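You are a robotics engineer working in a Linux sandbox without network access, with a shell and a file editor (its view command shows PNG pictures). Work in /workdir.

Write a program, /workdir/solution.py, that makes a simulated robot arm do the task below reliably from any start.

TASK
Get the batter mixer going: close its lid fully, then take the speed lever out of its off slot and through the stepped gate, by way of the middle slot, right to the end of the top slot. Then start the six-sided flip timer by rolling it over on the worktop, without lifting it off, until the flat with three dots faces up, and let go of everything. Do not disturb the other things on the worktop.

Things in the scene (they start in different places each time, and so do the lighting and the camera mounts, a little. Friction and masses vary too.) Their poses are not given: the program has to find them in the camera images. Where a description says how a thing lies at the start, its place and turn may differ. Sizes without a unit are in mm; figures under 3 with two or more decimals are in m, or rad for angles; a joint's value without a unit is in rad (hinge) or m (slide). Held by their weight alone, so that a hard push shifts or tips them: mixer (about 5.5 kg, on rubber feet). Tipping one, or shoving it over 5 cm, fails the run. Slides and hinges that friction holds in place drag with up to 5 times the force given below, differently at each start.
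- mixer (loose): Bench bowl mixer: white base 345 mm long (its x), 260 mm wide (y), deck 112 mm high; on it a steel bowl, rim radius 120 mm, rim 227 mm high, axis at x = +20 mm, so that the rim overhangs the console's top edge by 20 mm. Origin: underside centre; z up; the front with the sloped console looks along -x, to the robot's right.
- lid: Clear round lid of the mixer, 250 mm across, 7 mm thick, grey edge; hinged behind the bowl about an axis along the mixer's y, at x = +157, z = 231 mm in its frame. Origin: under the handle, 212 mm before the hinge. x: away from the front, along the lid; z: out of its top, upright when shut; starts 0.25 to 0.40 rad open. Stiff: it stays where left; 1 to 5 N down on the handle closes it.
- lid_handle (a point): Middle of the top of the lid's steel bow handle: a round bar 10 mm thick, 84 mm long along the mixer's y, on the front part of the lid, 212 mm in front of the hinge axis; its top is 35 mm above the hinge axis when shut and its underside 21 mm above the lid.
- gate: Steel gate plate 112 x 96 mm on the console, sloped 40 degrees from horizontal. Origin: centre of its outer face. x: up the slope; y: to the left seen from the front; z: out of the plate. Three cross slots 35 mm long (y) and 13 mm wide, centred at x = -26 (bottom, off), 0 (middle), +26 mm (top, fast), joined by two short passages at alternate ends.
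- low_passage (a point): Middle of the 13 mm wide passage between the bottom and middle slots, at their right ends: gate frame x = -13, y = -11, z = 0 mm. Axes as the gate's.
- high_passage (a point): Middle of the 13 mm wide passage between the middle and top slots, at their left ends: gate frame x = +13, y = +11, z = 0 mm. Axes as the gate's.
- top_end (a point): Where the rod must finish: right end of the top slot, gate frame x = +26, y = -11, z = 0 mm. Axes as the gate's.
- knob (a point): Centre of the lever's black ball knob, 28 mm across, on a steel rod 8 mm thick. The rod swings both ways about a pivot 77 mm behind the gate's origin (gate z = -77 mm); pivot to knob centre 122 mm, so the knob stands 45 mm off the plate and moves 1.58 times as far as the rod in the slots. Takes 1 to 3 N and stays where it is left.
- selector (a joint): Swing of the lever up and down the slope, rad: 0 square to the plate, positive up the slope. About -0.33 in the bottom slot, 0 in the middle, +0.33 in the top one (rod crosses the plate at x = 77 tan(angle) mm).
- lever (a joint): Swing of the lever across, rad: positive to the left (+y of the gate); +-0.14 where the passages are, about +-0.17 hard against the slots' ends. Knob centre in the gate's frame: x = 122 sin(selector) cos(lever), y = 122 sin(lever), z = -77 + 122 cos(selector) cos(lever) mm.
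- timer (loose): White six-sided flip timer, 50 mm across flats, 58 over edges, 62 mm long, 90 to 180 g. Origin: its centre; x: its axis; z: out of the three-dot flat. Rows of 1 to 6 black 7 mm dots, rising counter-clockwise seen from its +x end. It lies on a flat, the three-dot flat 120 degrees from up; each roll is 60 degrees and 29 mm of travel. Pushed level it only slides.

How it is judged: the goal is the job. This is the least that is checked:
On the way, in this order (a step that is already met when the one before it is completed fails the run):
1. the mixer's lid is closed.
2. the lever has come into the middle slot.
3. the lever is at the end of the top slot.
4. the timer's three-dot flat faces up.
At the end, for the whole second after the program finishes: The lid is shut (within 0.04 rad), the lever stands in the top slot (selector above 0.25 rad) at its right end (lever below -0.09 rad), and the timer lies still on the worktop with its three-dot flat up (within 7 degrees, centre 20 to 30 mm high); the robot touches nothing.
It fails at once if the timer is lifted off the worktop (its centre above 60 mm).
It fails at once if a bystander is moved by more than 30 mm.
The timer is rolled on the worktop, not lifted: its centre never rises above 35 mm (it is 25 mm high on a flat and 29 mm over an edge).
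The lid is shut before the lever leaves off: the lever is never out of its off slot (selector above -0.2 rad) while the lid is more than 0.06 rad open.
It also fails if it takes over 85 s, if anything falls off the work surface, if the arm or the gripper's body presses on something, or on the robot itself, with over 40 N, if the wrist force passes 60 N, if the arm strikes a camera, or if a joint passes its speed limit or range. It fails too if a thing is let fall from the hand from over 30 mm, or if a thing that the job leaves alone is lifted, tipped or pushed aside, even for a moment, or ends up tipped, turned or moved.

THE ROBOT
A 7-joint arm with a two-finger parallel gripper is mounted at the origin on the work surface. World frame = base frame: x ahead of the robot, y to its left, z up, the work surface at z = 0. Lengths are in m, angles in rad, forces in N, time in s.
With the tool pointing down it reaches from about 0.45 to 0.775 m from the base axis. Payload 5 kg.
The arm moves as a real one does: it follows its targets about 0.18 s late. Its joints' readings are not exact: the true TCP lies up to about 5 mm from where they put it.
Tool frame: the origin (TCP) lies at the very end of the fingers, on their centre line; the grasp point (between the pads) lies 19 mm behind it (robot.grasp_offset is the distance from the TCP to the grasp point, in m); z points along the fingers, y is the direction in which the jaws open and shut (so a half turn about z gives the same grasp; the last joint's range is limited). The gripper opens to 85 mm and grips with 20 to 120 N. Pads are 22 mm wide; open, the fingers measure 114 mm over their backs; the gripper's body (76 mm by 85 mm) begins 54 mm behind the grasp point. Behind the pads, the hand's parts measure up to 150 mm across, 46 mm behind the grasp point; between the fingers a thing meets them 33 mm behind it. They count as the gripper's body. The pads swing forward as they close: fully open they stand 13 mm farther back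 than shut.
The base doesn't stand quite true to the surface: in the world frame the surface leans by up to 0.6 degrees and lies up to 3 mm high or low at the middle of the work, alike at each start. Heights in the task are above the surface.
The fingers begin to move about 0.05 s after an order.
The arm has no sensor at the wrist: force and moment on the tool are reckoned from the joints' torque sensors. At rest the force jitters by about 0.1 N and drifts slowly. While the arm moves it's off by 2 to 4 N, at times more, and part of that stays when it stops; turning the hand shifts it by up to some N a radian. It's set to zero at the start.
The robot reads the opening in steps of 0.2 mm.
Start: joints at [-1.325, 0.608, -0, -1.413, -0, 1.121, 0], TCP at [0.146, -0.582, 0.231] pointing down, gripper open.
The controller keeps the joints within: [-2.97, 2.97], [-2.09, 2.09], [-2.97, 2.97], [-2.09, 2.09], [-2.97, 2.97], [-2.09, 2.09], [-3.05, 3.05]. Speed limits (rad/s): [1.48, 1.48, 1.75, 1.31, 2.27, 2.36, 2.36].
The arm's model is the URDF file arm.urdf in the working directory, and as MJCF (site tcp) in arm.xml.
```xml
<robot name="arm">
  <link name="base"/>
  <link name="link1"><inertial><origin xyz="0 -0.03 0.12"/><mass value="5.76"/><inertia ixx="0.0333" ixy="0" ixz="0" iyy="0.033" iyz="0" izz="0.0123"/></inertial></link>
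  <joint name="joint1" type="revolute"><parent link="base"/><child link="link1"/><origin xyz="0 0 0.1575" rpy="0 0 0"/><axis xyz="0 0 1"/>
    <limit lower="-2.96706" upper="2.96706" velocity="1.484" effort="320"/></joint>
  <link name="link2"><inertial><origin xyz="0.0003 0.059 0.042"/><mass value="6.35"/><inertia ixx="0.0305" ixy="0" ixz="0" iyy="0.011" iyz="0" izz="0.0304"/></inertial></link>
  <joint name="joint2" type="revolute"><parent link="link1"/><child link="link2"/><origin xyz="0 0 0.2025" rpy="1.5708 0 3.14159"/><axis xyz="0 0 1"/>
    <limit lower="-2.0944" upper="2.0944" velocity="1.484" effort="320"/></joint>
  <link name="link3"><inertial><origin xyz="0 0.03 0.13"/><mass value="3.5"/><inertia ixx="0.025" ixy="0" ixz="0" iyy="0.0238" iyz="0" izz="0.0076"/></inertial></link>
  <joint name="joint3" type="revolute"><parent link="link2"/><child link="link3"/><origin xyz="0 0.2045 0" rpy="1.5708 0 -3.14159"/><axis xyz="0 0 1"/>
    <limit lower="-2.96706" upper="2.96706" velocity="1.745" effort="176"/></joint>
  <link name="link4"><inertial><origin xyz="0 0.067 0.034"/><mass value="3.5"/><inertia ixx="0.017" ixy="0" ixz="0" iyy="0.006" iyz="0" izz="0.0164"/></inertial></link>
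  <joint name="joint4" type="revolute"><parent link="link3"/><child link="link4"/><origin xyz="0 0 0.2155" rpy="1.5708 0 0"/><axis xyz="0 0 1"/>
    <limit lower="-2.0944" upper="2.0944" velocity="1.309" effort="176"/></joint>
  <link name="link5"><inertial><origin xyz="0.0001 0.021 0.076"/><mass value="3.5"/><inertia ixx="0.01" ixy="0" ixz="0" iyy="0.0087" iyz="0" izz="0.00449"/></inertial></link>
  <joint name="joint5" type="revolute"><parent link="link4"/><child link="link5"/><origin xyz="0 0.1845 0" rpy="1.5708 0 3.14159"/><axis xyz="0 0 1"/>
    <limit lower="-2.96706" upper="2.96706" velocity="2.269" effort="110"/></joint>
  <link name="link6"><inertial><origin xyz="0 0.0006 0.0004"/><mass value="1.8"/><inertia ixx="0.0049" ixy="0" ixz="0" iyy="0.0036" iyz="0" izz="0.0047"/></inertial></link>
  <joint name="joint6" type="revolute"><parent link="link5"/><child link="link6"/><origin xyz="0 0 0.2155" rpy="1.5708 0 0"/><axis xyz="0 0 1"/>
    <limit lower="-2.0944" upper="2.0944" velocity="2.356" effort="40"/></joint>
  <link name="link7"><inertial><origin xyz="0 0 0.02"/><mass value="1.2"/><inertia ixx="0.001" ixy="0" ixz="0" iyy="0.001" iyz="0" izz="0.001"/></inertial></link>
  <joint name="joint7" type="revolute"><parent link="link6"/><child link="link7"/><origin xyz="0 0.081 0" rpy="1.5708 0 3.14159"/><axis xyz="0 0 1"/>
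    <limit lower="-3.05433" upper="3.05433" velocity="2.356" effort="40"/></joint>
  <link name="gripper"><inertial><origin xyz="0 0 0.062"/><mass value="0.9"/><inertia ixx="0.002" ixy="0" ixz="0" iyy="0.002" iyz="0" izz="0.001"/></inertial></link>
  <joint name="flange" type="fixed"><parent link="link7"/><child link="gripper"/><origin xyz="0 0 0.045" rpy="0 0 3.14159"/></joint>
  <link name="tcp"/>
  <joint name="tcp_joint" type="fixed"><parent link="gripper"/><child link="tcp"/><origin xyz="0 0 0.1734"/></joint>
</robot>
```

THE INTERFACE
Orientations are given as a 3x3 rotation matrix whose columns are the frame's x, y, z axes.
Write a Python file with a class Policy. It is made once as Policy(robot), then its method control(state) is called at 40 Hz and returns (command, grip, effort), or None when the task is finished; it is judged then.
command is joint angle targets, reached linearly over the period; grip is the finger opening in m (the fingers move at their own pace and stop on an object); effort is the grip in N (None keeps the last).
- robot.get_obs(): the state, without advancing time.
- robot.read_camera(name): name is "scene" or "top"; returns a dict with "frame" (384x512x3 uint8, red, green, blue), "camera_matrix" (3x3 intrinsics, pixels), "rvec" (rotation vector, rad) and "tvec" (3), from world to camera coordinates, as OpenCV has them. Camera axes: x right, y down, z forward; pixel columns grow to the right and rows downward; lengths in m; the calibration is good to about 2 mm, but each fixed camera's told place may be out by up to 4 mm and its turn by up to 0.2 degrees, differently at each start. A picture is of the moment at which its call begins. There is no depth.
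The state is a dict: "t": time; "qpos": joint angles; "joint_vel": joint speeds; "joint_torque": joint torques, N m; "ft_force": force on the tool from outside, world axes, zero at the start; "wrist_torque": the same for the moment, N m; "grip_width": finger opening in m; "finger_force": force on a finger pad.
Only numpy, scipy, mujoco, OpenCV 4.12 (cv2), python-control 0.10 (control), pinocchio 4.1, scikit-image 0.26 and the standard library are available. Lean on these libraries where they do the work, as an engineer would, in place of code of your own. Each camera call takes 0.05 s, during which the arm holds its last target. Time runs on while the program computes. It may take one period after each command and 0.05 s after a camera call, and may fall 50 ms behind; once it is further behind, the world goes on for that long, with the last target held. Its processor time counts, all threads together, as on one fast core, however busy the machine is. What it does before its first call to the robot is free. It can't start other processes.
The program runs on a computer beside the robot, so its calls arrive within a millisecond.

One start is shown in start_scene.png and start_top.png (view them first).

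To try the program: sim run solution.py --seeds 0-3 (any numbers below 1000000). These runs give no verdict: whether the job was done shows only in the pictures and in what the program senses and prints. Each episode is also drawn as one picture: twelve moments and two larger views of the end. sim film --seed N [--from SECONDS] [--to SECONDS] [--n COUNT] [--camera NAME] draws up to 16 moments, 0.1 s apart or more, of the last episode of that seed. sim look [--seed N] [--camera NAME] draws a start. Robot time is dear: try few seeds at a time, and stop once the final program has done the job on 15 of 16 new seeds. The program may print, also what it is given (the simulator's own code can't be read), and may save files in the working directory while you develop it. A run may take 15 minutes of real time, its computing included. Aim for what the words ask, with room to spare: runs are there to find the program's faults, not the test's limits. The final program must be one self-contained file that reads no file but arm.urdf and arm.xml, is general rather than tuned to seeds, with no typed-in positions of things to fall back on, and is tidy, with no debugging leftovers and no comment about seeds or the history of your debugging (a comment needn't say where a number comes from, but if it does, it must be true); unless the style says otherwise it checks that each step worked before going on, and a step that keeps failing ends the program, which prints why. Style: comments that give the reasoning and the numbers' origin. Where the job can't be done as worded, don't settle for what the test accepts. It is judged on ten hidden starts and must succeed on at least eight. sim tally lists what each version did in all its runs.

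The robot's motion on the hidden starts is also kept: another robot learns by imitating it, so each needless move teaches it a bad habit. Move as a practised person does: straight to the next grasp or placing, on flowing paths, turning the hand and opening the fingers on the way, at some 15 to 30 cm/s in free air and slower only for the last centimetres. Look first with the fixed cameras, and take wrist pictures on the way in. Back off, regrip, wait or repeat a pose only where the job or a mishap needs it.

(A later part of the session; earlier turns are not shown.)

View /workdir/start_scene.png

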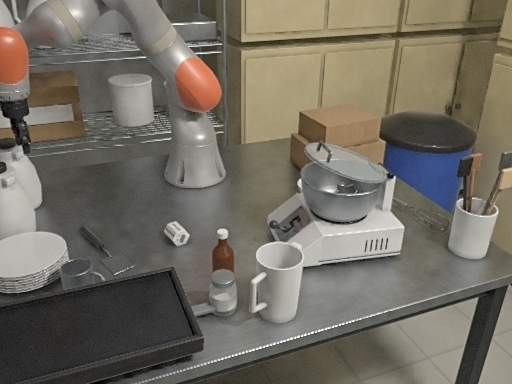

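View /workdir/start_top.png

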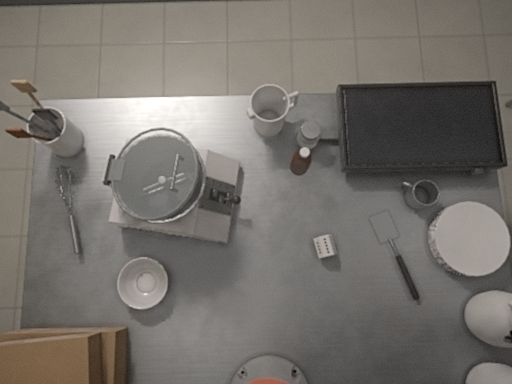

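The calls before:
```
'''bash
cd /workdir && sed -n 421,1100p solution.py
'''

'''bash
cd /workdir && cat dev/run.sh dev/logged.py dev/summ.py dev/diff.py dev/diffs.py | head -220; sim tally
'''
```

```text
LEAD = 0.09
DELAY = 0.125  # with the control period, s


class Kinematics:
    def __init__(self):
        self.model = mujoco.MjModel.from_xml_path("arm.xml")
        self.data = mujoco.MjData(self.model)

    def forward(self, q):
        self.data.qpos[:] = q
        mujoco.mj_kinematics(self.model, self.data)
        return self.data.site_xpos[0].copy(), self.data.site_xmat[0].reshape(3, 3).copy()

    def inverse(self, p, R, elbow, q):
        """The joints for a pose close to that of q, with the redundant third joint at `elbow`."""
        q, J = q.copy(), np.zeros((6, 7))
        q[2] = elbow
        for _ in range(3):
            now_p, now_R = self.forward(q)
            mujoco.mj_comPos(self.model, self.data)
            mujoco.mj_jacSite(self.model, self.data, J[:3], J[3:], 0)
            J[:, 2] = 0
            error = np.r_[p - now_p, rotation_vector(R @ now_R.T)]
            q += J.T @ np.linalg.solve(J @ J.T + 1e-5 * np.eye(6), error)
        return q

    def rehearse(self, q, p, R, elbow):
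        """The joints at eight even steps of a straight move from q."""
        start_p, start_R = self.forward(q)
        turn, path = rotation_vector(R @ start_R.T), [q]
        for u in np.linspace(0, 1, 9)[1:]:
            path.append(self.inverse(start_p + u * (p - start_p), rot(turn, u) @ start_R,
                                     q[2] + u * (elbow - q[2]), path[-1]))
        return path

    def elbow_for_stroke(self, q, start, end):
        """The strain, in s, of going to the pose `start` and on to `end`, and the elbow that makes it least.

        Tilting the hand low over the worktop can line it up with the forearm, where the
        wrist joints would have to whirl; swinging the elbow aside avoids that.
        """
        def seconds(path):  # if it were all as hard on some joint as its worst step
            return (len(path) - 1) * np.max(np.abs(np.diff(path, axis=0)) / JOINT_SPEED)

        def strain(elbow):
            approach = self.rehearse(q, *start, elbow)
            stroke = self.rehearse(approach[-1], *end, elbow)
            # Joints are to stay inside their range, and the wrist bent by 0.3 rad or more.
            beyond = max(np.max(np.abs(stroke) - (JOINT_RANGE - 0.02)),
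                         0.3 - min(joints[5] for joints in approach[4:] + stroke), 0)
            # Up to 0.75 s is easy going, and then the elbow may as well stay put.
            return max(seconds(stroke), 0.6 * seconds(approach), 0.75) + 0.1 * abs(elbow - q[2]) + 20 * beyond

        return min((strain(elbow), elbow) for elbow in ELBOWS)

    def elbow_for_view(self, q, p, R, eye, target):
        """The nearest elbow with which the arm, its hand at p, R, doesn't hide `target` from `eye`."""
        def merit(elbow):
            self.forward(self.rehearse(q, p, R, elbow)[-1])
            upper, bend, lower = self.data.xpos[[2, 4, 6]]
            arm = np.r_[np.linspace(upper, bend, 12), np.linspace(bend, lower, 12)]
            gap = np.linalg.norm(np.cross(arm - target, unit(eye - target)), axis=1).min()
            return min(gap, 0.12), -abs(elbow - q[2])  # half the arm's and the target's width

        return max(ELBOWS, key=merit)


def rotation_vector(R):
    return Rotation.from_matrix(R).as_rotvec()


def pointing_down(jaws):
    """The tool's frame when it points down with its jaws opening along a level direction."""
    return np.c_[np.cross(jaws, -EZ), jaws, -EZ]


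def wrist(p, R):
    return p - WRIST_TO_TCP * R[:, 2]


def overreach(poses):
    """How far the worst of these poses puts the wrist outside its comfortable reach."""
    spans = [np.linalg.norm(wrist(*pose) - SHOULDER) for pose in poses]
    return max(WRIST_REACH[0] - min(spans), max(spans) - WRIST_REACH[1], 0)


def least_lean(poses, what):
    """The smallest sideways lean of the hand that brings all of `poses(lean)` within reach."""
    lean = min(np.radians(np.arange(-30, 31, 3)), key=lambda lean: (overreach(poses(lean)), abs(lean)))
    if overreach(poses(lean)) > REACH_SPARE:
        raise Failure(f"the {what} is out of reach")
    return lean


def ease(u):
    u = np.clip(u, 0, 1)
    return u * u * (3 - 2 * u)


def pace(length, speed, accel, start=0.0, end=0.0):
    """The distance covered after each period, speeding up from `start` and slowing to `end`."""
    s, v = 0.0, start
    while s < length:
        braking = np.sqrt((accel * DT / 2) ** 2 + end ** 2 + 2 * accel * (length - s)) - accel * DT / 2
        v = min(v + accel * DT, speed, max(braking, end, 2 * MM))
        s = min(s + v * DT, length)
        yield s


def creep(length, speed):
    return np.arange(1, length / (speed * DT)) * speed * DT


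# ------------------------------------------------------------------- the job

AIR_SPEED, AIR_ACCEL = 0.3, 0.45
TURN_SPEED = 0.9        # rad/s, the hand's fastest turning in the air
CREEP_SPEED = 12 * MM   # the arm is about 15 N/mm stiff (measured): 0.1 s of delay adds 18 N
FORCE_NOISE = 2.0       # N, while the arm moves
STOP_FORCE = 3 * FORCE_NOISE  # over the running drag
COMPLIANCE = 0.3 * MM   # m/s for each N; with 15 N/mm and the delay this settles without ringing
ATTEMPTS = 3

LID_ENTRY = 0.44        # rad: 8 mm above the handle at the widest start
LID_SPEED = 0.1
KNOB_OPENING = 48 * MM  # 10 mm to spare on each side
KNOB_RELEASE = 40 * MM  # no wider, as the leaning fingers would near the plate
TIMER_OPENING = 78 * MM
TIMER_DEPTH = 13 * MM   # TCP past the axis: clear of the worktop, and the timer clear of the palm
TIMER_PRESS = 15.0      # N; keeps its edge on the worktop though the reading drifts by up to 7 N (measured)
ROLL_SPEED = 0.7        # rad/s; slow enough for the press to follow a grasp some mm off centre


class LeverGrip:
    """The hand's pose on the knob for any angles of the lever."""

    def __init__(self, mixer, jaws):
        self.mixer, self.down = mixer, pointing_down(jaws)
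        # Going up the gate, the ball spins between the pads and creeps back by 2 to 8 mm in all
        # (measured). So it starts 3 mm ahead of the middle of their 22 mm, and 17 mm from their tips.
        self.ball_in_hand = 3 * MM * (mixer.R[:, 0] @ self.down) - 17 * MM * EZ
        corners = [(s, l) for s in (-SLOT_STEP, 0, SLOT_STEP) for l in (-SLOT_END, SLOT_END)]
        self.lean = least_lean(lambda lean: [self.leaning(*corner, lean) for corner in corners], "lever")

    def pose(self, angles):
        return self.leaning(*angles, self.lean)

    def leaning(self, selector, lever, lean):
        # Nearly upright in the off slot, to stay above things on the worktop; tilted 34 degrees
        # in the top one, where the gripper's body passes the bowl's rim with 15 mm to spare.
        # The tilting is done along the middle slot: there the drag is square to the pads,
        # so the spin makes no creep.
        tilted = np.clip(0.5 + lever / 0.28, 0, 1) if abs(selector) < SLOT_STEP / 2 else selector > 0
        tilt = np.radians(10 + 24 * tilted)
        # The ball spins freely about the jaws' axis only, so the hand swings across with the rod.
        across = self.mixer.gate_R @ rot(EY, selector) @ -EX
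        swing = np.clip(lever, -SLOT_END, SLOT_END) + lean
        R = rot(across, swing) @ rot(self.mixer.R[:, 1], -tilt) @ self.down
        return self.mixer.knob(selector, lever) - R @ self.ball_in_hand, R


class Stroke:
    """One roll of the timer, held by its two ends, over its leading bottom edge.

    The hand starts tilted `back` from upright, against the way of the roll. To get clear of
    something it can steer the timer along the worktop by `steer`, in the direction of its axis.
    """

    def __init__(self, timer, jaws, back, steer):
        self.timer, self.way, self.back, self.steer = timer, timer.way_to_three(), back, steer
        self.axis, self.ahead = timer.R[:, 0], -self.way * timer.R[:, 1]
        self.edge = timer.p + TIMER_SIDE / 2 * self.ahead - TIMER_HEIGHT * EZ
        self.R = rot(self.axis, -self.way * back) @ pointing_down(jaws)
        self.p = timer.p + TIMER_DEPTH * self.R[:, 2]

    def pose(self, turned):
        turn = rot(self.axis, self.way * turned)
        return self.edge + turn @ (self.p - self.edge) + self.steer * turned / ROLL * self.axis, turn @ self.R

    def outcome(self, height):
        """The timer afterwards, given the height by which the hand had to leave its planned path.

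        That height shows that the timer lies off its supposed place; the smallest offset
        that accounts for it is 30 degrees from level.
        """
        p = self.timer.p + TIMER_SIDE * self.ahead + self.steer * self.axis + height * (0.5 * EZ + 0.87 * self.ahead)
        return Timer(p, self.timer.yaw, (self.timer.up - self.way - 1) % 6 + 1)

    def cost(self, mixer, clutter):
        """By how much the arm is cramped by its reach or the mixer, and how crowded the hand is."""
        poses = [self.pose(turned) for turned in np.linspace(0, ROLL, 7)]
        bowl = min(np.linalg.norm((wrist(*pose) - mixer.point(BOWL_AXIS))[:2]) for pose in poses)
        cramped = max(overreach(poses), LID_RADIUS + 0.11 - bowl)  # the wrist is up to 0.09 in radius
        corners = np.vstack([p + HAND_CORNERS @ R.T for p, R in poses])
        gaps = clutter.query(corners[:, :2], distance_upper_bound=25 * MM)[0]
        low = np.interp(corners[:, 2], [0.10, 0.16], [1, 0])  # only a bottle's neck is above 0.1 m
        crowding = low @ np.maximum(1 - gaps / (25 * MM), 0) ** 2
        # Some of the edges are only shadows, so steering, or an uneven stroke, has to earn its place.
        return cramped, crowding + 12 * (self.back - ROLL / 2) ** 2 + abs(self.steer) / (6 * MM)


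def rank_strokes(timer, jaws, mixer, clutter):
    """The possible strokes, best first: straight, and from 30 degrees back, if there is room."""
    ranked = []
    for back in np.radians(np.arange(0, 46, 5)):
        strokes = [Stroke(timer, jaws, back, steer) for steer in mm(0, -15, 15, -30, 30)]
        ranked.append(min(((stroke.cost(mixer, clutter), stroke) for stroke in strokes), key=lambda r: r[0]))
    strokes = [stroke for cost, stroke in sorted(ranked, key=lambda r: r[0]) if cost[0] <= REACH_SPARE]
    if not strokes:
        raise Failure("there is no room to roll the timer")
    return strokes


class Policy:
    """The job is written as a generator: each step sets the hand's target and yields a period."""

    def __init__(self, robot):
        self.kinematics = Kinematics()
        self.robot = robot
        self.state = robot.get_obs()
        self.q = self.q_goal = np.array(self.state["qpos"])
        self.p, self.R = self.kinematics.forward(self.q)
        self.elbow = self.q[2]
        self.opening, self.effort = self.state["grip_width"], 20.0
        self.force_zero = np.zeros(3)
        self.bias = np.zeros(3)  # from where the cameras see a thing to where the joints put the hand on it
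        self.offset = np.zeros(3)  # of the hand from its planned poses on the knob
        self.top = self.scene = None
        self.script = self.run()

    def control(self, state):
        self.state = state
        if self.q is self.q_goal:
            if next(self.script, "finished"):
                return None
            self.q_goal = self.kinematics.inverse(self.p + self.bias, self.R, self.elbow, self.q)
        # A step too fast for a joint is spread over several periods.
        step = self.q_goal - self.q
        periods = np.ceil(np.max(np.abs(step) / (SPEED_SHARE * JOINT_SPEED * DT)))
        step = step / max(periods, 1)
        self.q = self.q + step if periods > 1 else self.q_goal
        limit = JOINT_RANGE - 0.01
        return np.clip(self.q + step * LEAD / DT, -limit, limit), self.opening, self.effort

    def run(self):
        try:
            shots = [self.robot.read_camera(name) for name in ("top", "scene")]
            self.top, self.scene = top, scene = [View(shot) for shot in shots]
            mixer = find_mixer(top, scene)
            lever = find_lever(mixer, (top, scene), OFF_SLOT)
            timer = find_timer(top, mixer.p[2], counts=(1, 5))  # the three is 120 degrees from up
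            timer = triangulate_timer(timer, top, scene)
            clutter = find_clutter(top, timer)
            yield from self.close_lid(mixer)
            yield from self.shift_lever(mixer, lever)
            yield from self.turn_timer(timer, mixer, clutter)
            print("Done: lid shut, lever at the end of the top slot, three dots up.")
        except Failure as failure:
            print(f"Stopped: {failure}.")

    # ---- senses and simple motions

    def look(self, name):
        view = self.top if name == "top" else self.scene
        view.refresh(self.robot.read_camera(name))
        return view

    def hand(self):
        p, R = self.kinematics.forward(self.state["qpos"])
        return p - self.bias, R

    def correct_bias(self, error):
        """Allow for the hand being `error` off from where it was thought to be, without moving it."""
        self.bias = self.bias - error
        self.p = self.p + error

    def sight_hand(self):
        """Correct the bias by a picture of the hand, which must not be moving sideways."""
        p, R = self.hand()
        self.correct_bias(find_hand(self.look("scene"), p, R))

    def force(self):
        return self.state["ft_force"] - self.force_zero

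    def zero_force(self):
        """The reading shifts by several N with the arm's pose, so it is zeroed before each contact."""
        self.force_zero = np.array(self.state["ft_force"])

    def jaws_along(self, direction):
        """Of the two ways round for the jaws, the one that needs less turning."""
        return direction if direction @ self.R[:, 1] > 0 else -direction

    def wait(self, seconds):
        for _ in range(round(seconds / DT)):
            yield

    def ease_to(self, p):
        """Take the pressure off a contact by a move of a few mm."""
        for self.p in np.linspace(self.p, p, 5)[1:]:
            yield

    def travel(self, controls, R, opening=None, elbow=None, end_speed=0.0):
        """Fly along the Bezier curve with these further control points, turning to R on the way."""
        points = BPoly(np.array([self.p, *controls])[:, None], [0, 1])(np.linspace(0, 1, 400))
        arc = np.r_[0, np.cumsum(np.linalg.norm(np.diff(points, axis=0), axis=1))]
        start_R, turn = self.R, rotation_vector(R @ self.R.T)
        start_elbow, swing = self.elbow, 0.0 if elbow is None else elbow - self.elbow
        # The turning is done in the first 90 % of the way, and peaks at 1.5 times its mean rate.
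        turning_time = 1.5 * max(np.linalg.norm(turn), abs(swing), 0.01) / TURN_SPEED
        speed = min(AIR_SPEED, 0.9 * arc[-1] / turning_time)
        for s in pace(arc[-1], speed, AIR_ACCEL, end=end_speed):
            last, self.p = self.p, np.array([np.interp(s, arc, column) for column in points.T])
            # Unzeroed, the force reads up to about 10 N in free air.
            if self.state["ft_force"] @ unit(last - self.p + 1e-9) > 25:
                self.p = self.hand()[0]
                raise Mishap("the hand ran into something")
            turned = ease(s / (0.9 * arc[-1]))
            self.R, self.elbow = rot(turn, turned) @ start_R, start_elbow + turned * swing
            if opening is not None and s > 0.3 * arc[-1]:  # once clear of what was held
                self.opening = opening
            yield

    def grasp(self, size, effort, what):
        yield from self.wait(DELAY)
        self.zero_force()
        self.opening, self.effort = size - 12 * MM, effort
        for _ in range(round(0.8 / DT)):
            yield
            if self.state["finger_force"] > 0.7 * effort:
                break
        self.check_grip(size, what)

    def check_grip(self, size, what):
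        if abs(self.state["grip_width"] - size) > 5 * MM:
            raise Mishap(f"the {what} is not between the fingers")

    def release(self, opening):
        self.opening = opening
        for _ in range(round(0.5 / DT)):
            yield
            if self.state["grip_width"] > opening - 6 * MM:
                break

    def withdraw(self, opening):
        """Let go and move far enough out for the top camera to see what was held."""
        yield from self.release(opening)
        p = self.p - 0.08 * self.R[:, 2] + 0.03 * EZ
        elbow = self.kinematics.elbow_for_view(self.q, p, self.R, self.top.eye, self.p)
        yield from self.travel([p], self.R, elbow=elbow)
        yield from self.wait(DELAY)

    # ---- 1. the lid

    def close_lid(self, mixer):
        entry = mixer.handle_top(LID_ENTRY)
        over = entry + 0.06 * unit(mixer.handle_top(LID_ENTRY + 0.01) - entry)
        # With the jaws along the bar, the fingertips' 22 mm width lies across it.
        down = pointing_down(self.jaws_along(mixer.R[:, 1]))
        lean = least_lean(lambda lean: [(p, rot(mixer.R[:, 0], lean) @ down) for p in (over, mixer.handle_top(0))], "lid")
        R = rot(mixer.R[:, 0], lean) @ down
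        # The first approach bows up over the worktop's clutter and out round the robot's base.
        via = [np.r_[0.6 * unit((self.p + over)[:2]), over[2]]]
        for attempt in range(1, ATTEMPTS + 1):
            try:
                yield from self.travel([*via, over, entry], R, opening=0.0, end_speed=LID_SPEED)
                yield from self.press_lid(mixer)
                self.sight_hand()
                return
            except Mishap as mishap:
                print(f"Lid, try {attempt}: {mishap}.")
                yield from self.travel([self.p + 0.05 * EZ, over], self.R)
                yield from self.wait(DELAY)
                self.sight_hand()
                via = []
        raise Failure("the lid would not shut")

    def press_lid(self, mixer):
        """Sweep the shut fingertips down the handle's arc until the lid is felt to land."""
        radius = np.linalg.norm(HANDLE_BAR)
        shut = LID_ENTRY * radius
        brisk = shut - 8 * MM  # the height is known to within this
        distances = [*pace(brisk, LID_SPEED, 0.25, LID_SPEED, CREEP_SPEED), *(brisk + creep(20 * MM, CREEP_SPEED))]
        self.zero_force()
        drags = []
        for s in distances:
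            self.p = mixer.handle_top(LID_ENTRY - s / radius)
            yield
            push = self.force()[2]
            if s < brisk - 5 * MM:
                drags.append(push)
                if push > 30:  # the hinge drags with 25 N at the most
                    raise Mishap("the lid is jammed")
            elif push > np.median(drags[-8:]) + STOP_FORCE:
                touched = self.hand()[0]
                error = mixer.handle_top(0)[2] - touched[2]
                if error < -10 * MM:
                    raise Mishap("the lid stopped short of shut")
                yield from self.ease_to(touched + 2 * MM * EZ)
                self.correct_bias(error * EZ)  # the shut handle's height is known
                return
        raise Mishap("the lid was not felt to land")

    # ---- 2. the lever

    def shift_lever(self, mixer, angles):
        grip = LeverGrip(mixer, self.jaws_along(mixer.R[:, 1]))
        # The first approach hops off the handle and round the lid's front edge.
        via = [self.p + 0.05 * EZ, self.p + 0.04 * EZ - 0.17 * mixer.R[:, 0]]
        for attempt in range(1, ATTEMPTS + 1):
            try:
                p, R = grip.pose(angles)
                yield from self.travel([*via, p - (0.1 if via else 0.04) * R[:, 2], p], R, KNOB_OPENING)
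                yield from self.grasp(2 * KNOB_RADIUS, 20.0, "knob")
                yield from self.run_gate(grip, angles)
                yield from self.release(KNOB_RELEASE)
                return
            except Mishap as mishap:
                print(f"Lever, try {attempt}: {mishap}.")
                yield from self.withdraw(KNOB_RELEASE)
                views = self.look("top"), self.look("scene")
                angles, via = find_lever(mixer, views, OFF_SLOT + MIDDLE_SLOT + TOP_SLOT + PASSAGES), []
        raise Failure("the lever would not go through the gate")

    def run_gate(self, grip, angles):
        """Across each slot and up the passage at its end, from wherever the lever stands.

        Each stretch ends by feel at a wall, which takes out the cameras' error and the ball's
        creep in the pads. The next runs 2 mm off that wall, and so stays wide of the inner corner.
        """
        self.offset, sideways, wide = np.zeros(3), {}, 2 * MM / LEVER_LENGTH
        tolerance = 10 * MM  # for the first wall; the others are placed from it
        for slot in range(int(np.floor((angles[0] + 2 * SLOT_PLAY) / SLOT_STEP)), 2):
            side = 1 if slot == 0 else -1
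            upper_wall = slot * SLOT_STEP + SLOT_PLAY
            angles = yield from self.slide(grip, angles, (upper_wall - wide, side * SLOT_END), tolerance)
            sideways[side], tolerance = self.offset @ grip.mixer.R[:, 1], 6 * MM
            if slot < 1:
                angles = yield from self.slide(grip, angles, (upper_wall + SLOT_STEP, side * (SLOT_END - wide)), tolerance)
        yield from self.ease_to(grip.pose(angles)[0] + self.offset)
        # The slots' ends also tell the hand's error along the scene camera's line of sight.
        sight = unit((self.scene.eye - grip.mixer.gate) * [1, 1, 0])
        self.correct_bias(-np.mean(list(sideways.values())) * sight * (sight @ grip.mixer.R[:, 1]))

    def slide(self, grip, start, wall, tolerance):
        """Move the held knob until it stops at about the angles `wall`, giving way to side forces."""
        wall = np.array(wall)
        heading = unit(wall - start) / LEVER_LENGTH  # rad per m
        brisk = max(np.linalg.norm(wall - start) * LEVER_LENGTH - 4 * MM, 0)
        distances = [*pace(brisk, 0.05, 0.25, end=CREEP_SPEED), *(brisk + creep(14 * MM, CREEP_SPEED))]
        overshoot, drags = self.p - grip.pose(start)[0] - self.offset, []
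        for s in distances:
            angles = start + heading * s
            p, self.R = grip.pose(angles)
            overshoot = 0.75 * overshoot  # what is left of the push on the last wall
            self.p = p + self.offset + overshoot
            yield
            self.check_grip(2 * KNOB_RADIUS, "knob")
            along = unit(grip.mixer.knob(*(angles + heading * MM)) - grip.mixer.knob(*angles))
            drag = -self.force() @ along
            across = self.force() + drag * along
            self.offset += COMPLIANCE * DT * across * max(0, 1 - FORCE_NOISE / (np.linalg.norm(across) + 1e-9))
            usual = np.median(drags) if len(drags) > 3 else 10.0  # at first, let any drag up to 15 N pass
            if drag > usual + STOP_FORCE:
                here, R = self.hand()
                knob = here + R @ grip.ball_in_hand - along * drag / 8 * MM  # it gives 1 mm for 8 N (measured)
                beyond = (knob - self.offset - grip.mixer.knob(*wall)) @ along
                if beyond < -tolerance:
                    raise Mishap("the lever stopped short")
                self.offset += beyond * along
                return wall
            if s > 8 * MM:
                drags.append(drag)
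        raise Mishap("the gate's wall was not felt")

    # ---- 3. the timer

    def turn_timer(self, timer, mixer, clutter):
        jaws = self.jaws_along(timer.R[:, 0])
        # The first approach backs off the knob and arcs some 0.2 m high, over bottles and jars.
        via, rolling_on = [self.p - 0.13 * self.R[:, 2], timer.p + 0.26 * EZ], False
        for attempt in range(1, ATTEMPTS + 1):
            try:
                while timer.up != 3:
                    stroke, elbow = self.plan_roll(rank_strokes(timer, jaws, mixer, clutter))
                    if rolling_on:
                        yield from self.swing_back(stroke, elbow)
                    else:
                        yield from self.travel([*via, stroke.p + 0.1 * EZ, stroke.p], stroke.R, TIMER_OPENING, elbow)
                        rolling_on = True
                    yield from self.grasp(TIMER_LENGTH, 50.0, "timer")
                    timer = yield from self.roll(stroke)
                    yield from self.release(TIMER_OPENING)
            except Mishap as mishap:
                print(f"Timer, try {attempt}: {mishap}.")
            yield from self.withdraw(TIMER_OPENING)
            timer = find_timer(self.look("top"), timer.p[2] - TIMER_HEIGHT, range(1, 7), expected=timer)
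            if timer.up == 3:
                return
            print(f"Timer, try {attempt}: {timer.up} dots are up.")
            jaws, via, rolling_on = self.jaws_along(timer.R[:, 0]), [], False
        raise Failure("the timer would not roll to three dots")

    def plan_roll(self, strokes):
        """The first of `strokes` that the joints can keep pace with, and the elbow for it."""
        plans = []
        for stroke in strokes:
            strain, elbow = self.kinematics.elbow_for_stroke(self.q, stroke.pose(0), stroke.pose(ROLL))
            plans.append((strain, stroke, elbow))
            if strain < ROLL / ROLL_SPEED:
                break
        return min(plans, key=lambda plan: plan[0])[1:]

    def swing_back(self, stroke, elbow):
        """Turn the open hand about the timer's axis, ready for the next roll.

        Both rolls in one grasp would lay the hand so low that it met the mixer or the clutter.
        """
        start_R, start_elbow, turn = self.R, self.elbow, rotation_vector(stroke.R @ self.R.T)
        centre, angle = self.p - TIMER_DEPTH * self.R[:, 2], np.linalg.norm(turn)
        for turned in pace(angle, TURN_SPEED, 3.0):
            u = turned / angle
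            self.R, self.elbow = rot(turn, u) @ start_R, start_elbow + u * (elbow - start_elbow)
            self.p = centre + u * (stroke.timer.p - centre) + TIMER_DEPTH * self.R[:, 2]
            yield

    def roll(self, stroke):
        """Tip the held timer over, pressing its edge on the worktop; returns the timer as it then lies."""
        height, off_centre, done = 0.0, 0.0, 0.0
        turning = list(pace(ROLL, ROLL_SPEED, 1.5))
        for turned in [0.0] * 5 + turning + [ROLL] * 5:  # the press builds up first; the arm arrives late
            p, self.R = stroke.pose(turned)
            # If the timer is held off centre, the hand must rise or sink by that much for each
            # radian. The height it gives way by teaches it this offset within about 0.4 rad.
            give = COMPLIANCE * DT * (self.force()[2] - TIMER_PRESS)
            off_centre += give / 0.4 * (0 < turned < ROLL)
            height += give + off_centre * (turned - done)
            self.p, done = p + height * EZ, turned
            yield
            self.check_grip(TIMER_LENGTH, "timer")
            if abs(height) > 10 * MM:
                raise Mishap("the timer does not rest on the worktop")
            if np.linalg.norm(self.force()[:2]) > 25:  # far more than the timer's friction
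                self.p = self.hand()[0]
                raise Mishap("something is in the way of the roll")
        return stroke.outcome(height + MM)  # 1 mm of the height is the press
```

```text
cd /workdir; cat solution.py dev/logger.py > dev/logged.py
sim run dev/logged.py --seeds $1 | tee dev/run.log | grep -v "^    ID\|printed:" | sed 's/(forces smoothed.*limit)//'
python - <<'P'
import re,os
for s,i in re.findall(r'seed (\d+):(?:(?!\nseed ).)*?ID (\d+)',open('dev/run.log').read(),re.S): os.rename(f'data/r{i}.pkl',f'data/run{s}.pkl')
P
"""Shut the mixer's lid, take its lever through the gate, and roll the flip timer to three dots.

The mixer and the timer are found by fitting their known shapes to the fixed cameras' pictures.
Cameras and joints are each some mm off, so every contact is finished by feel:
  1. the shut fingertips follow the handle's arc until the lid lands;
  2. the knob is held and run from wall to wall of the gate;
  3. the timer is held by its ends and tipped over one edge at a time, pressed on the worktop.
"""
import cv2
import mujoco
import numpy as np
from scipy.interpolate import BPoly
from scipy.ndimage import map_coordinates
from scipy.optimize import minimize
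from scipy.spatial import KDTree
from scipy.spatial.transform import Rotation

MM = 1e-3
DT = 0.025  # control period, s
EX, EY, EZ = np.eye(3)


class Failure(Exception):
    """A step that cannot be completed; the message says why."""


class Mishap(Failure):
    """A step went wrong in a way that a new look and another try may mend."""


def rot(axis, angle):
    return cv2.Rodrigues(np.asarray(axis, float) * angle)[0]


def unit(v):
    return v / np.linalg.norm(v, axis=-1, keepdims=True)


def mm(*values):
    return np.array(values, float) * MM


# ---------------------------------------------------------------- the things
# Sizes are from the task's description unless marked as measured.

# Mixer frame. The gate lies in the middle of the console (which runs from x = -172.5 to
# -80 mm at 40 degrees), about 2 mm proud of it.
GATE_R = rot(EY, -np.radians(40))
GATE_P = mm(-127.5, 0, 75)
HINGE = mm(157, 0, 231)
HANDLE_BAR = mm(-212, 0, 30)  # from the hinge, lid shut: the bar's axis, 5 mm under its top
BOWL_AXIS = mm(20, 0, 0)
LID_RADIUS = 125 * MM

# Gate frame.
PLATE = mm((-56, 48, 0), (-56, -48, 0), (56, -48, 0), (56, 48, 0))
SLOTS = np.c_[mm((-32.5, 17.5), (-32.5, -17.5), (6.5, -17.5), (6.5, 4.5), (19.5, 4.5),
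                 (19.5, -17.5), (32.5, -17.5), (32.5, 17.5), (-6.5, 17.5), (-6.5, -4.5),
                 (-19.5, -4.5), (-19.5, 17.5)), np.zeros(12)]
PIVOT = mm(0, 0, -77)
LEVER_LENGTH = 122 * MM
KNOB_RADIUS = 14 * MM
SLOT_STEP = np.arctan(26 / 77)  # selector angle from one slot to the next
SLOT_END = 0.17                 # lever angle hard against a slot's end
SLOT_PLAY = 0.03                # selector angle from a slot's middle to its side (2.5 mm in 77)

# Where the lever can stand, as selector and lever angles.
OFF_SLOT, MIDDLE_SLOT, TOP_SLOT = ([(slot * SLOT_STEP, l) for l in np.linspace(-SLOT_END, SLOT_END, 35)]
                                   for slot in (-1, 0, 1))
PASSAGES = [(side * s, side * 0.14) for side in (-1, 1) for s in np.linspace(0, SLOT_STEP, 12)]

TIMER_HEIGHT = 25 * MM  # centre over a flat
TIMER_SIDE = 2 * TIMER_HEIGHT * np.tan(np.pi / 6)
TIMER_LENGTH = 62 * MM
DOT_PITCH = 9.6 * MM    # measured in the top camera's pictures


def rod_direction(selector, lever):
    return np.array([np.sin(selector) * np.cos(lever), np.sin(lever),
                     np.cos(selector) * np.cos(lever)])


class Mixer:
    """The mixer's pose, and where its parts are in the world."""

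    def __init__(self, gate, yaw):
        self.gate, self.yaw = np.asarray(gate, float), yaw
        self.R = rot(EZ, yaw)
        self.p = self.gate - self.R @ GATE_P
        self.gate_R = self.R @ GATE_R

    def point(self, local):
        return local @ self.R.T + self.p

    def handle_top(self, lid_angle):
        return self.point(HINGE + rot(EY, lid_angle) @ HANDLE_BAR + 5 * MM * EZ)

    def knob(self, selector, lever):
        return self.gate + self.gate_R @ (PIVOT + LEVER_LENGTH * rod_direction(selector, lever))


class Timer:
    """The timer on a flat: R has x along its axis and z up; `up` is the dot count on top."""

    def __init__(self, p, yaw, up):
        self.p, self.yaw, self.up = np.asarray(p, float), yaw, up
        self.R = rot(EZ, yaw)

    def flats(self):
        """Dot positions and frame (z outward) of each flat, the top one first."""
        for k in (0, -1, 1, -2, 2):
            R = self.R @ rot(EX, k * np.pi / 3)
            count = (self.up + k - 1) % 6 + 1
            along = (np.arange(count) - (count - 1) / 2) * DOT_PITCH
            yield self.p + TIMER_HEIGHT * R[:, 2] + np.outer(along, R[:, 0]), R

    def way_to_three(self):
        """+1 if the shorter way is a positive turn about its x, which lowers the count; else -1."""
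        return 1 if (self.up - 3) % 6 <= 3 else -1

    def rolled(self, way):
        return Timer(self.p - way * TIMER_SIDE * self.R[:, 1], self.yaw, (self.up - way - 1) % 6 + 1)


# -------------------------------------------------------------------- vision

def sample(image, uv):
    return map_coordinates(image, [uv[..., 1], uv[..., 0]], order=1, mode="nearest")


def blur(image, sigma):
    return cv2.GaussianBlur(image, (0, 0), sigma)


def climb(score, start, steps):
    """The local maximum of `score` near `start`, and its value."""
    start, steps, n = np.asarray(start, float), np.asarray(steps, float), len(start)
    best = minimize(lambda u: -score(start + u * steps), np.zeros(n), method="Nelder-Mead",
                    options=dict(initial_simplex=np.r_[np.zeros((1, n)), np.eye(n)],
                                 xatol=0.05, fatol=1e-3))
    return start + best.x * steps, -best.fun


class View:
    """One camera's picture, as log brightness so that contrasts don't depend on the light."""

    def __init__(self, shot):
        R, t = cv2.Rodrigues(np.asarray(shot["rvec"], float))[0], np.ravel(shot["tvec"])
        self.P = shot["camera_matrix"] @ np.c_[R, t]
        self.eye = -R.T @ t
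        self.refresh(shot)

    def refresh(self, shot):
        """Take in a newer picture, keeping the corrected calibration."""
        self.log = np.log(cv2.cvtColor(shot["frame"], cv2.COLOR_RGB2GRAY).astype(np.float32) + 20)
        self.soft = blur(self.log, 0.7)

    def pixels(self, points):
        h = points @ self.P[:, :3].T + self.P[:, 3]
        return h[..., :2] / h[..., 2:]

    def jacobian(self, point):
        """Pixels moved per metre along each world axis."""
        return (self.pixels(point + MM * np.eye(3)) - self.pixels(point)).T / MM

    def shift(self, pixels):
        """Correct the calibration by moving all projections by so many pixels."""
        self.P[:2] += np.outer(pixels, self.P[2])

    def plan(self, z, low, high, step):
        """The picture redrawn as a map of the level plane at height z (columns x, rows y)."""
        plane = np.array([[step, 0, low[0]], [0, step, low[1]], [0, 0, z], [0, 0, 1]])
        size = tuple(int(n) for n in np.subtract(high, low) / step)
        return cv2.warpPerspective(self.log, self.P @ plane, size, borderMode=cv2.BORDER_REPLICATE,
                                   flags=cv2.INTER_CUBIC | cv2.WARP_INVERSE_MAP)


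STEP_EDGE, DARK_INSIDE, DARK_LINE = range(3)


class Outline:
    """Edges of a thing as (kind, polyline) pairs, scored by the contrast found along them.

    A STEP_EDGE may be darker on either side, a DARK_INSIDE polygon runs counter-clockwise
    as seen, and a DARK_LINE is darker than both its sides.
    """

    def __init__(self, lines):
        points, tangents, segment, kinds = [], [], [], []
        for kind, line in lines:
            for a, b in zip(line[:-1], line[1:]):
                n = max(2, int(np.linalg.norm(b - a) / (4 * MM)))  # about one to a pixel
                points.append(a + np.outer((np.arange(n) + 0.5) / n, b - a))
                tangents.append(np.tile(unit(b - a) * MM, (n, 1)))
                segment += [len(kinds)] * n
                kinds.append(kind)
        self.points, self.tangents = np.vstack(points), np.vstack(tangents)
        self.segment, self.kinds = np.array(segment), np.array(kinds)
        self.is_line = self.kinds[self.segment] == DARK_LINE

    def score(self, view, R, p, shift=0.0):
        world = self.points @ R.T + p
        uv = view.pixels(world)
        normal = unit(view.pixels(world + self.tangents @ R.T) - uv)[:, ::-1] * [-1, 1]
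        normal *= np.where(self.is_line, 1.6, 0.8)[:, None]
        right, middle, left = sample(view.soft, np.array([uv + normal, uv, uv - normal]) + shift)
        contrast = np.where(self.is_line, right + left - 2 * middle, right - left)
        # Saturating keeps a few glints from outweighing the rest of the outline.
        sums = np.bincount(self.segment, np.tanh(contrast / 0.3))
        return np.where(self.kinds == STEP_EDGE, np.abs(sums), sums).sum() / len(world)


def mixer_outlines():
    """What the top camera and the scene camera see of the mixer's base."""
version 1, dev/grab.py: 2 runs, on seeds 0-1; peak wrist force 0 N, highest fall 0 mm, largest shift of a thing to be left alone 0 mm
version 2, dev/grab.py: 22 runs, on seeds 2-23; peak wrist force 0 N, highest fall 0 mm, largest shift of a thing to be left alone 0 mm
version 3, dev/e1.py: 2 runs, on seeds 1,3; peak wrist force 56 N, highest fall 0 mm, largest shift of a thing to be left alone 0 mm
version 4, dev/logged.py: 2 runs, on seeds 1-2; peak wrist force 19 N, highest fall 0 mm, largest shift of a thing to be left alone 0 mm
version 5, dev/logged.py: 4 runs, on seeds 0-3; peak wrist force 59 N, highest fall 0 mm, largest shift of a thing to be left alone 0 mm
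version 6, dev/e2.py: 2 runs, on seeds 1,3; peak wrist force 18 N, highest fall 0 mm, largest shift of a thing to be left alone 0 mm
version 7, dev/logged.py: 4 runs, on seeds 0-3; peak wrist force 24 N, highest fall 0 mm, largest shift of a thing to be left alone 0 mm
version 8, dev/logged.py: 6 runs, on seeds 2,4,12,15,18,22; peak wrist force 26 N, highest fall 0 mm, largest shift of a thing to be left alone 0 mm
version 9, dev/grab.py: 40 runs, on seeds 24-63; peak wrist force 0 N, highest fall 0 mm, largest shift of a thing to be left alone 0 mm
version 10, dev/logged.py: 6 runs, on seeds 25,29,31,33,50,52; peak wrist force 47 N, highest fall 0 mm, largest shift of a thing to be left alone 14 mm
The program as it stands hasn't run.
```

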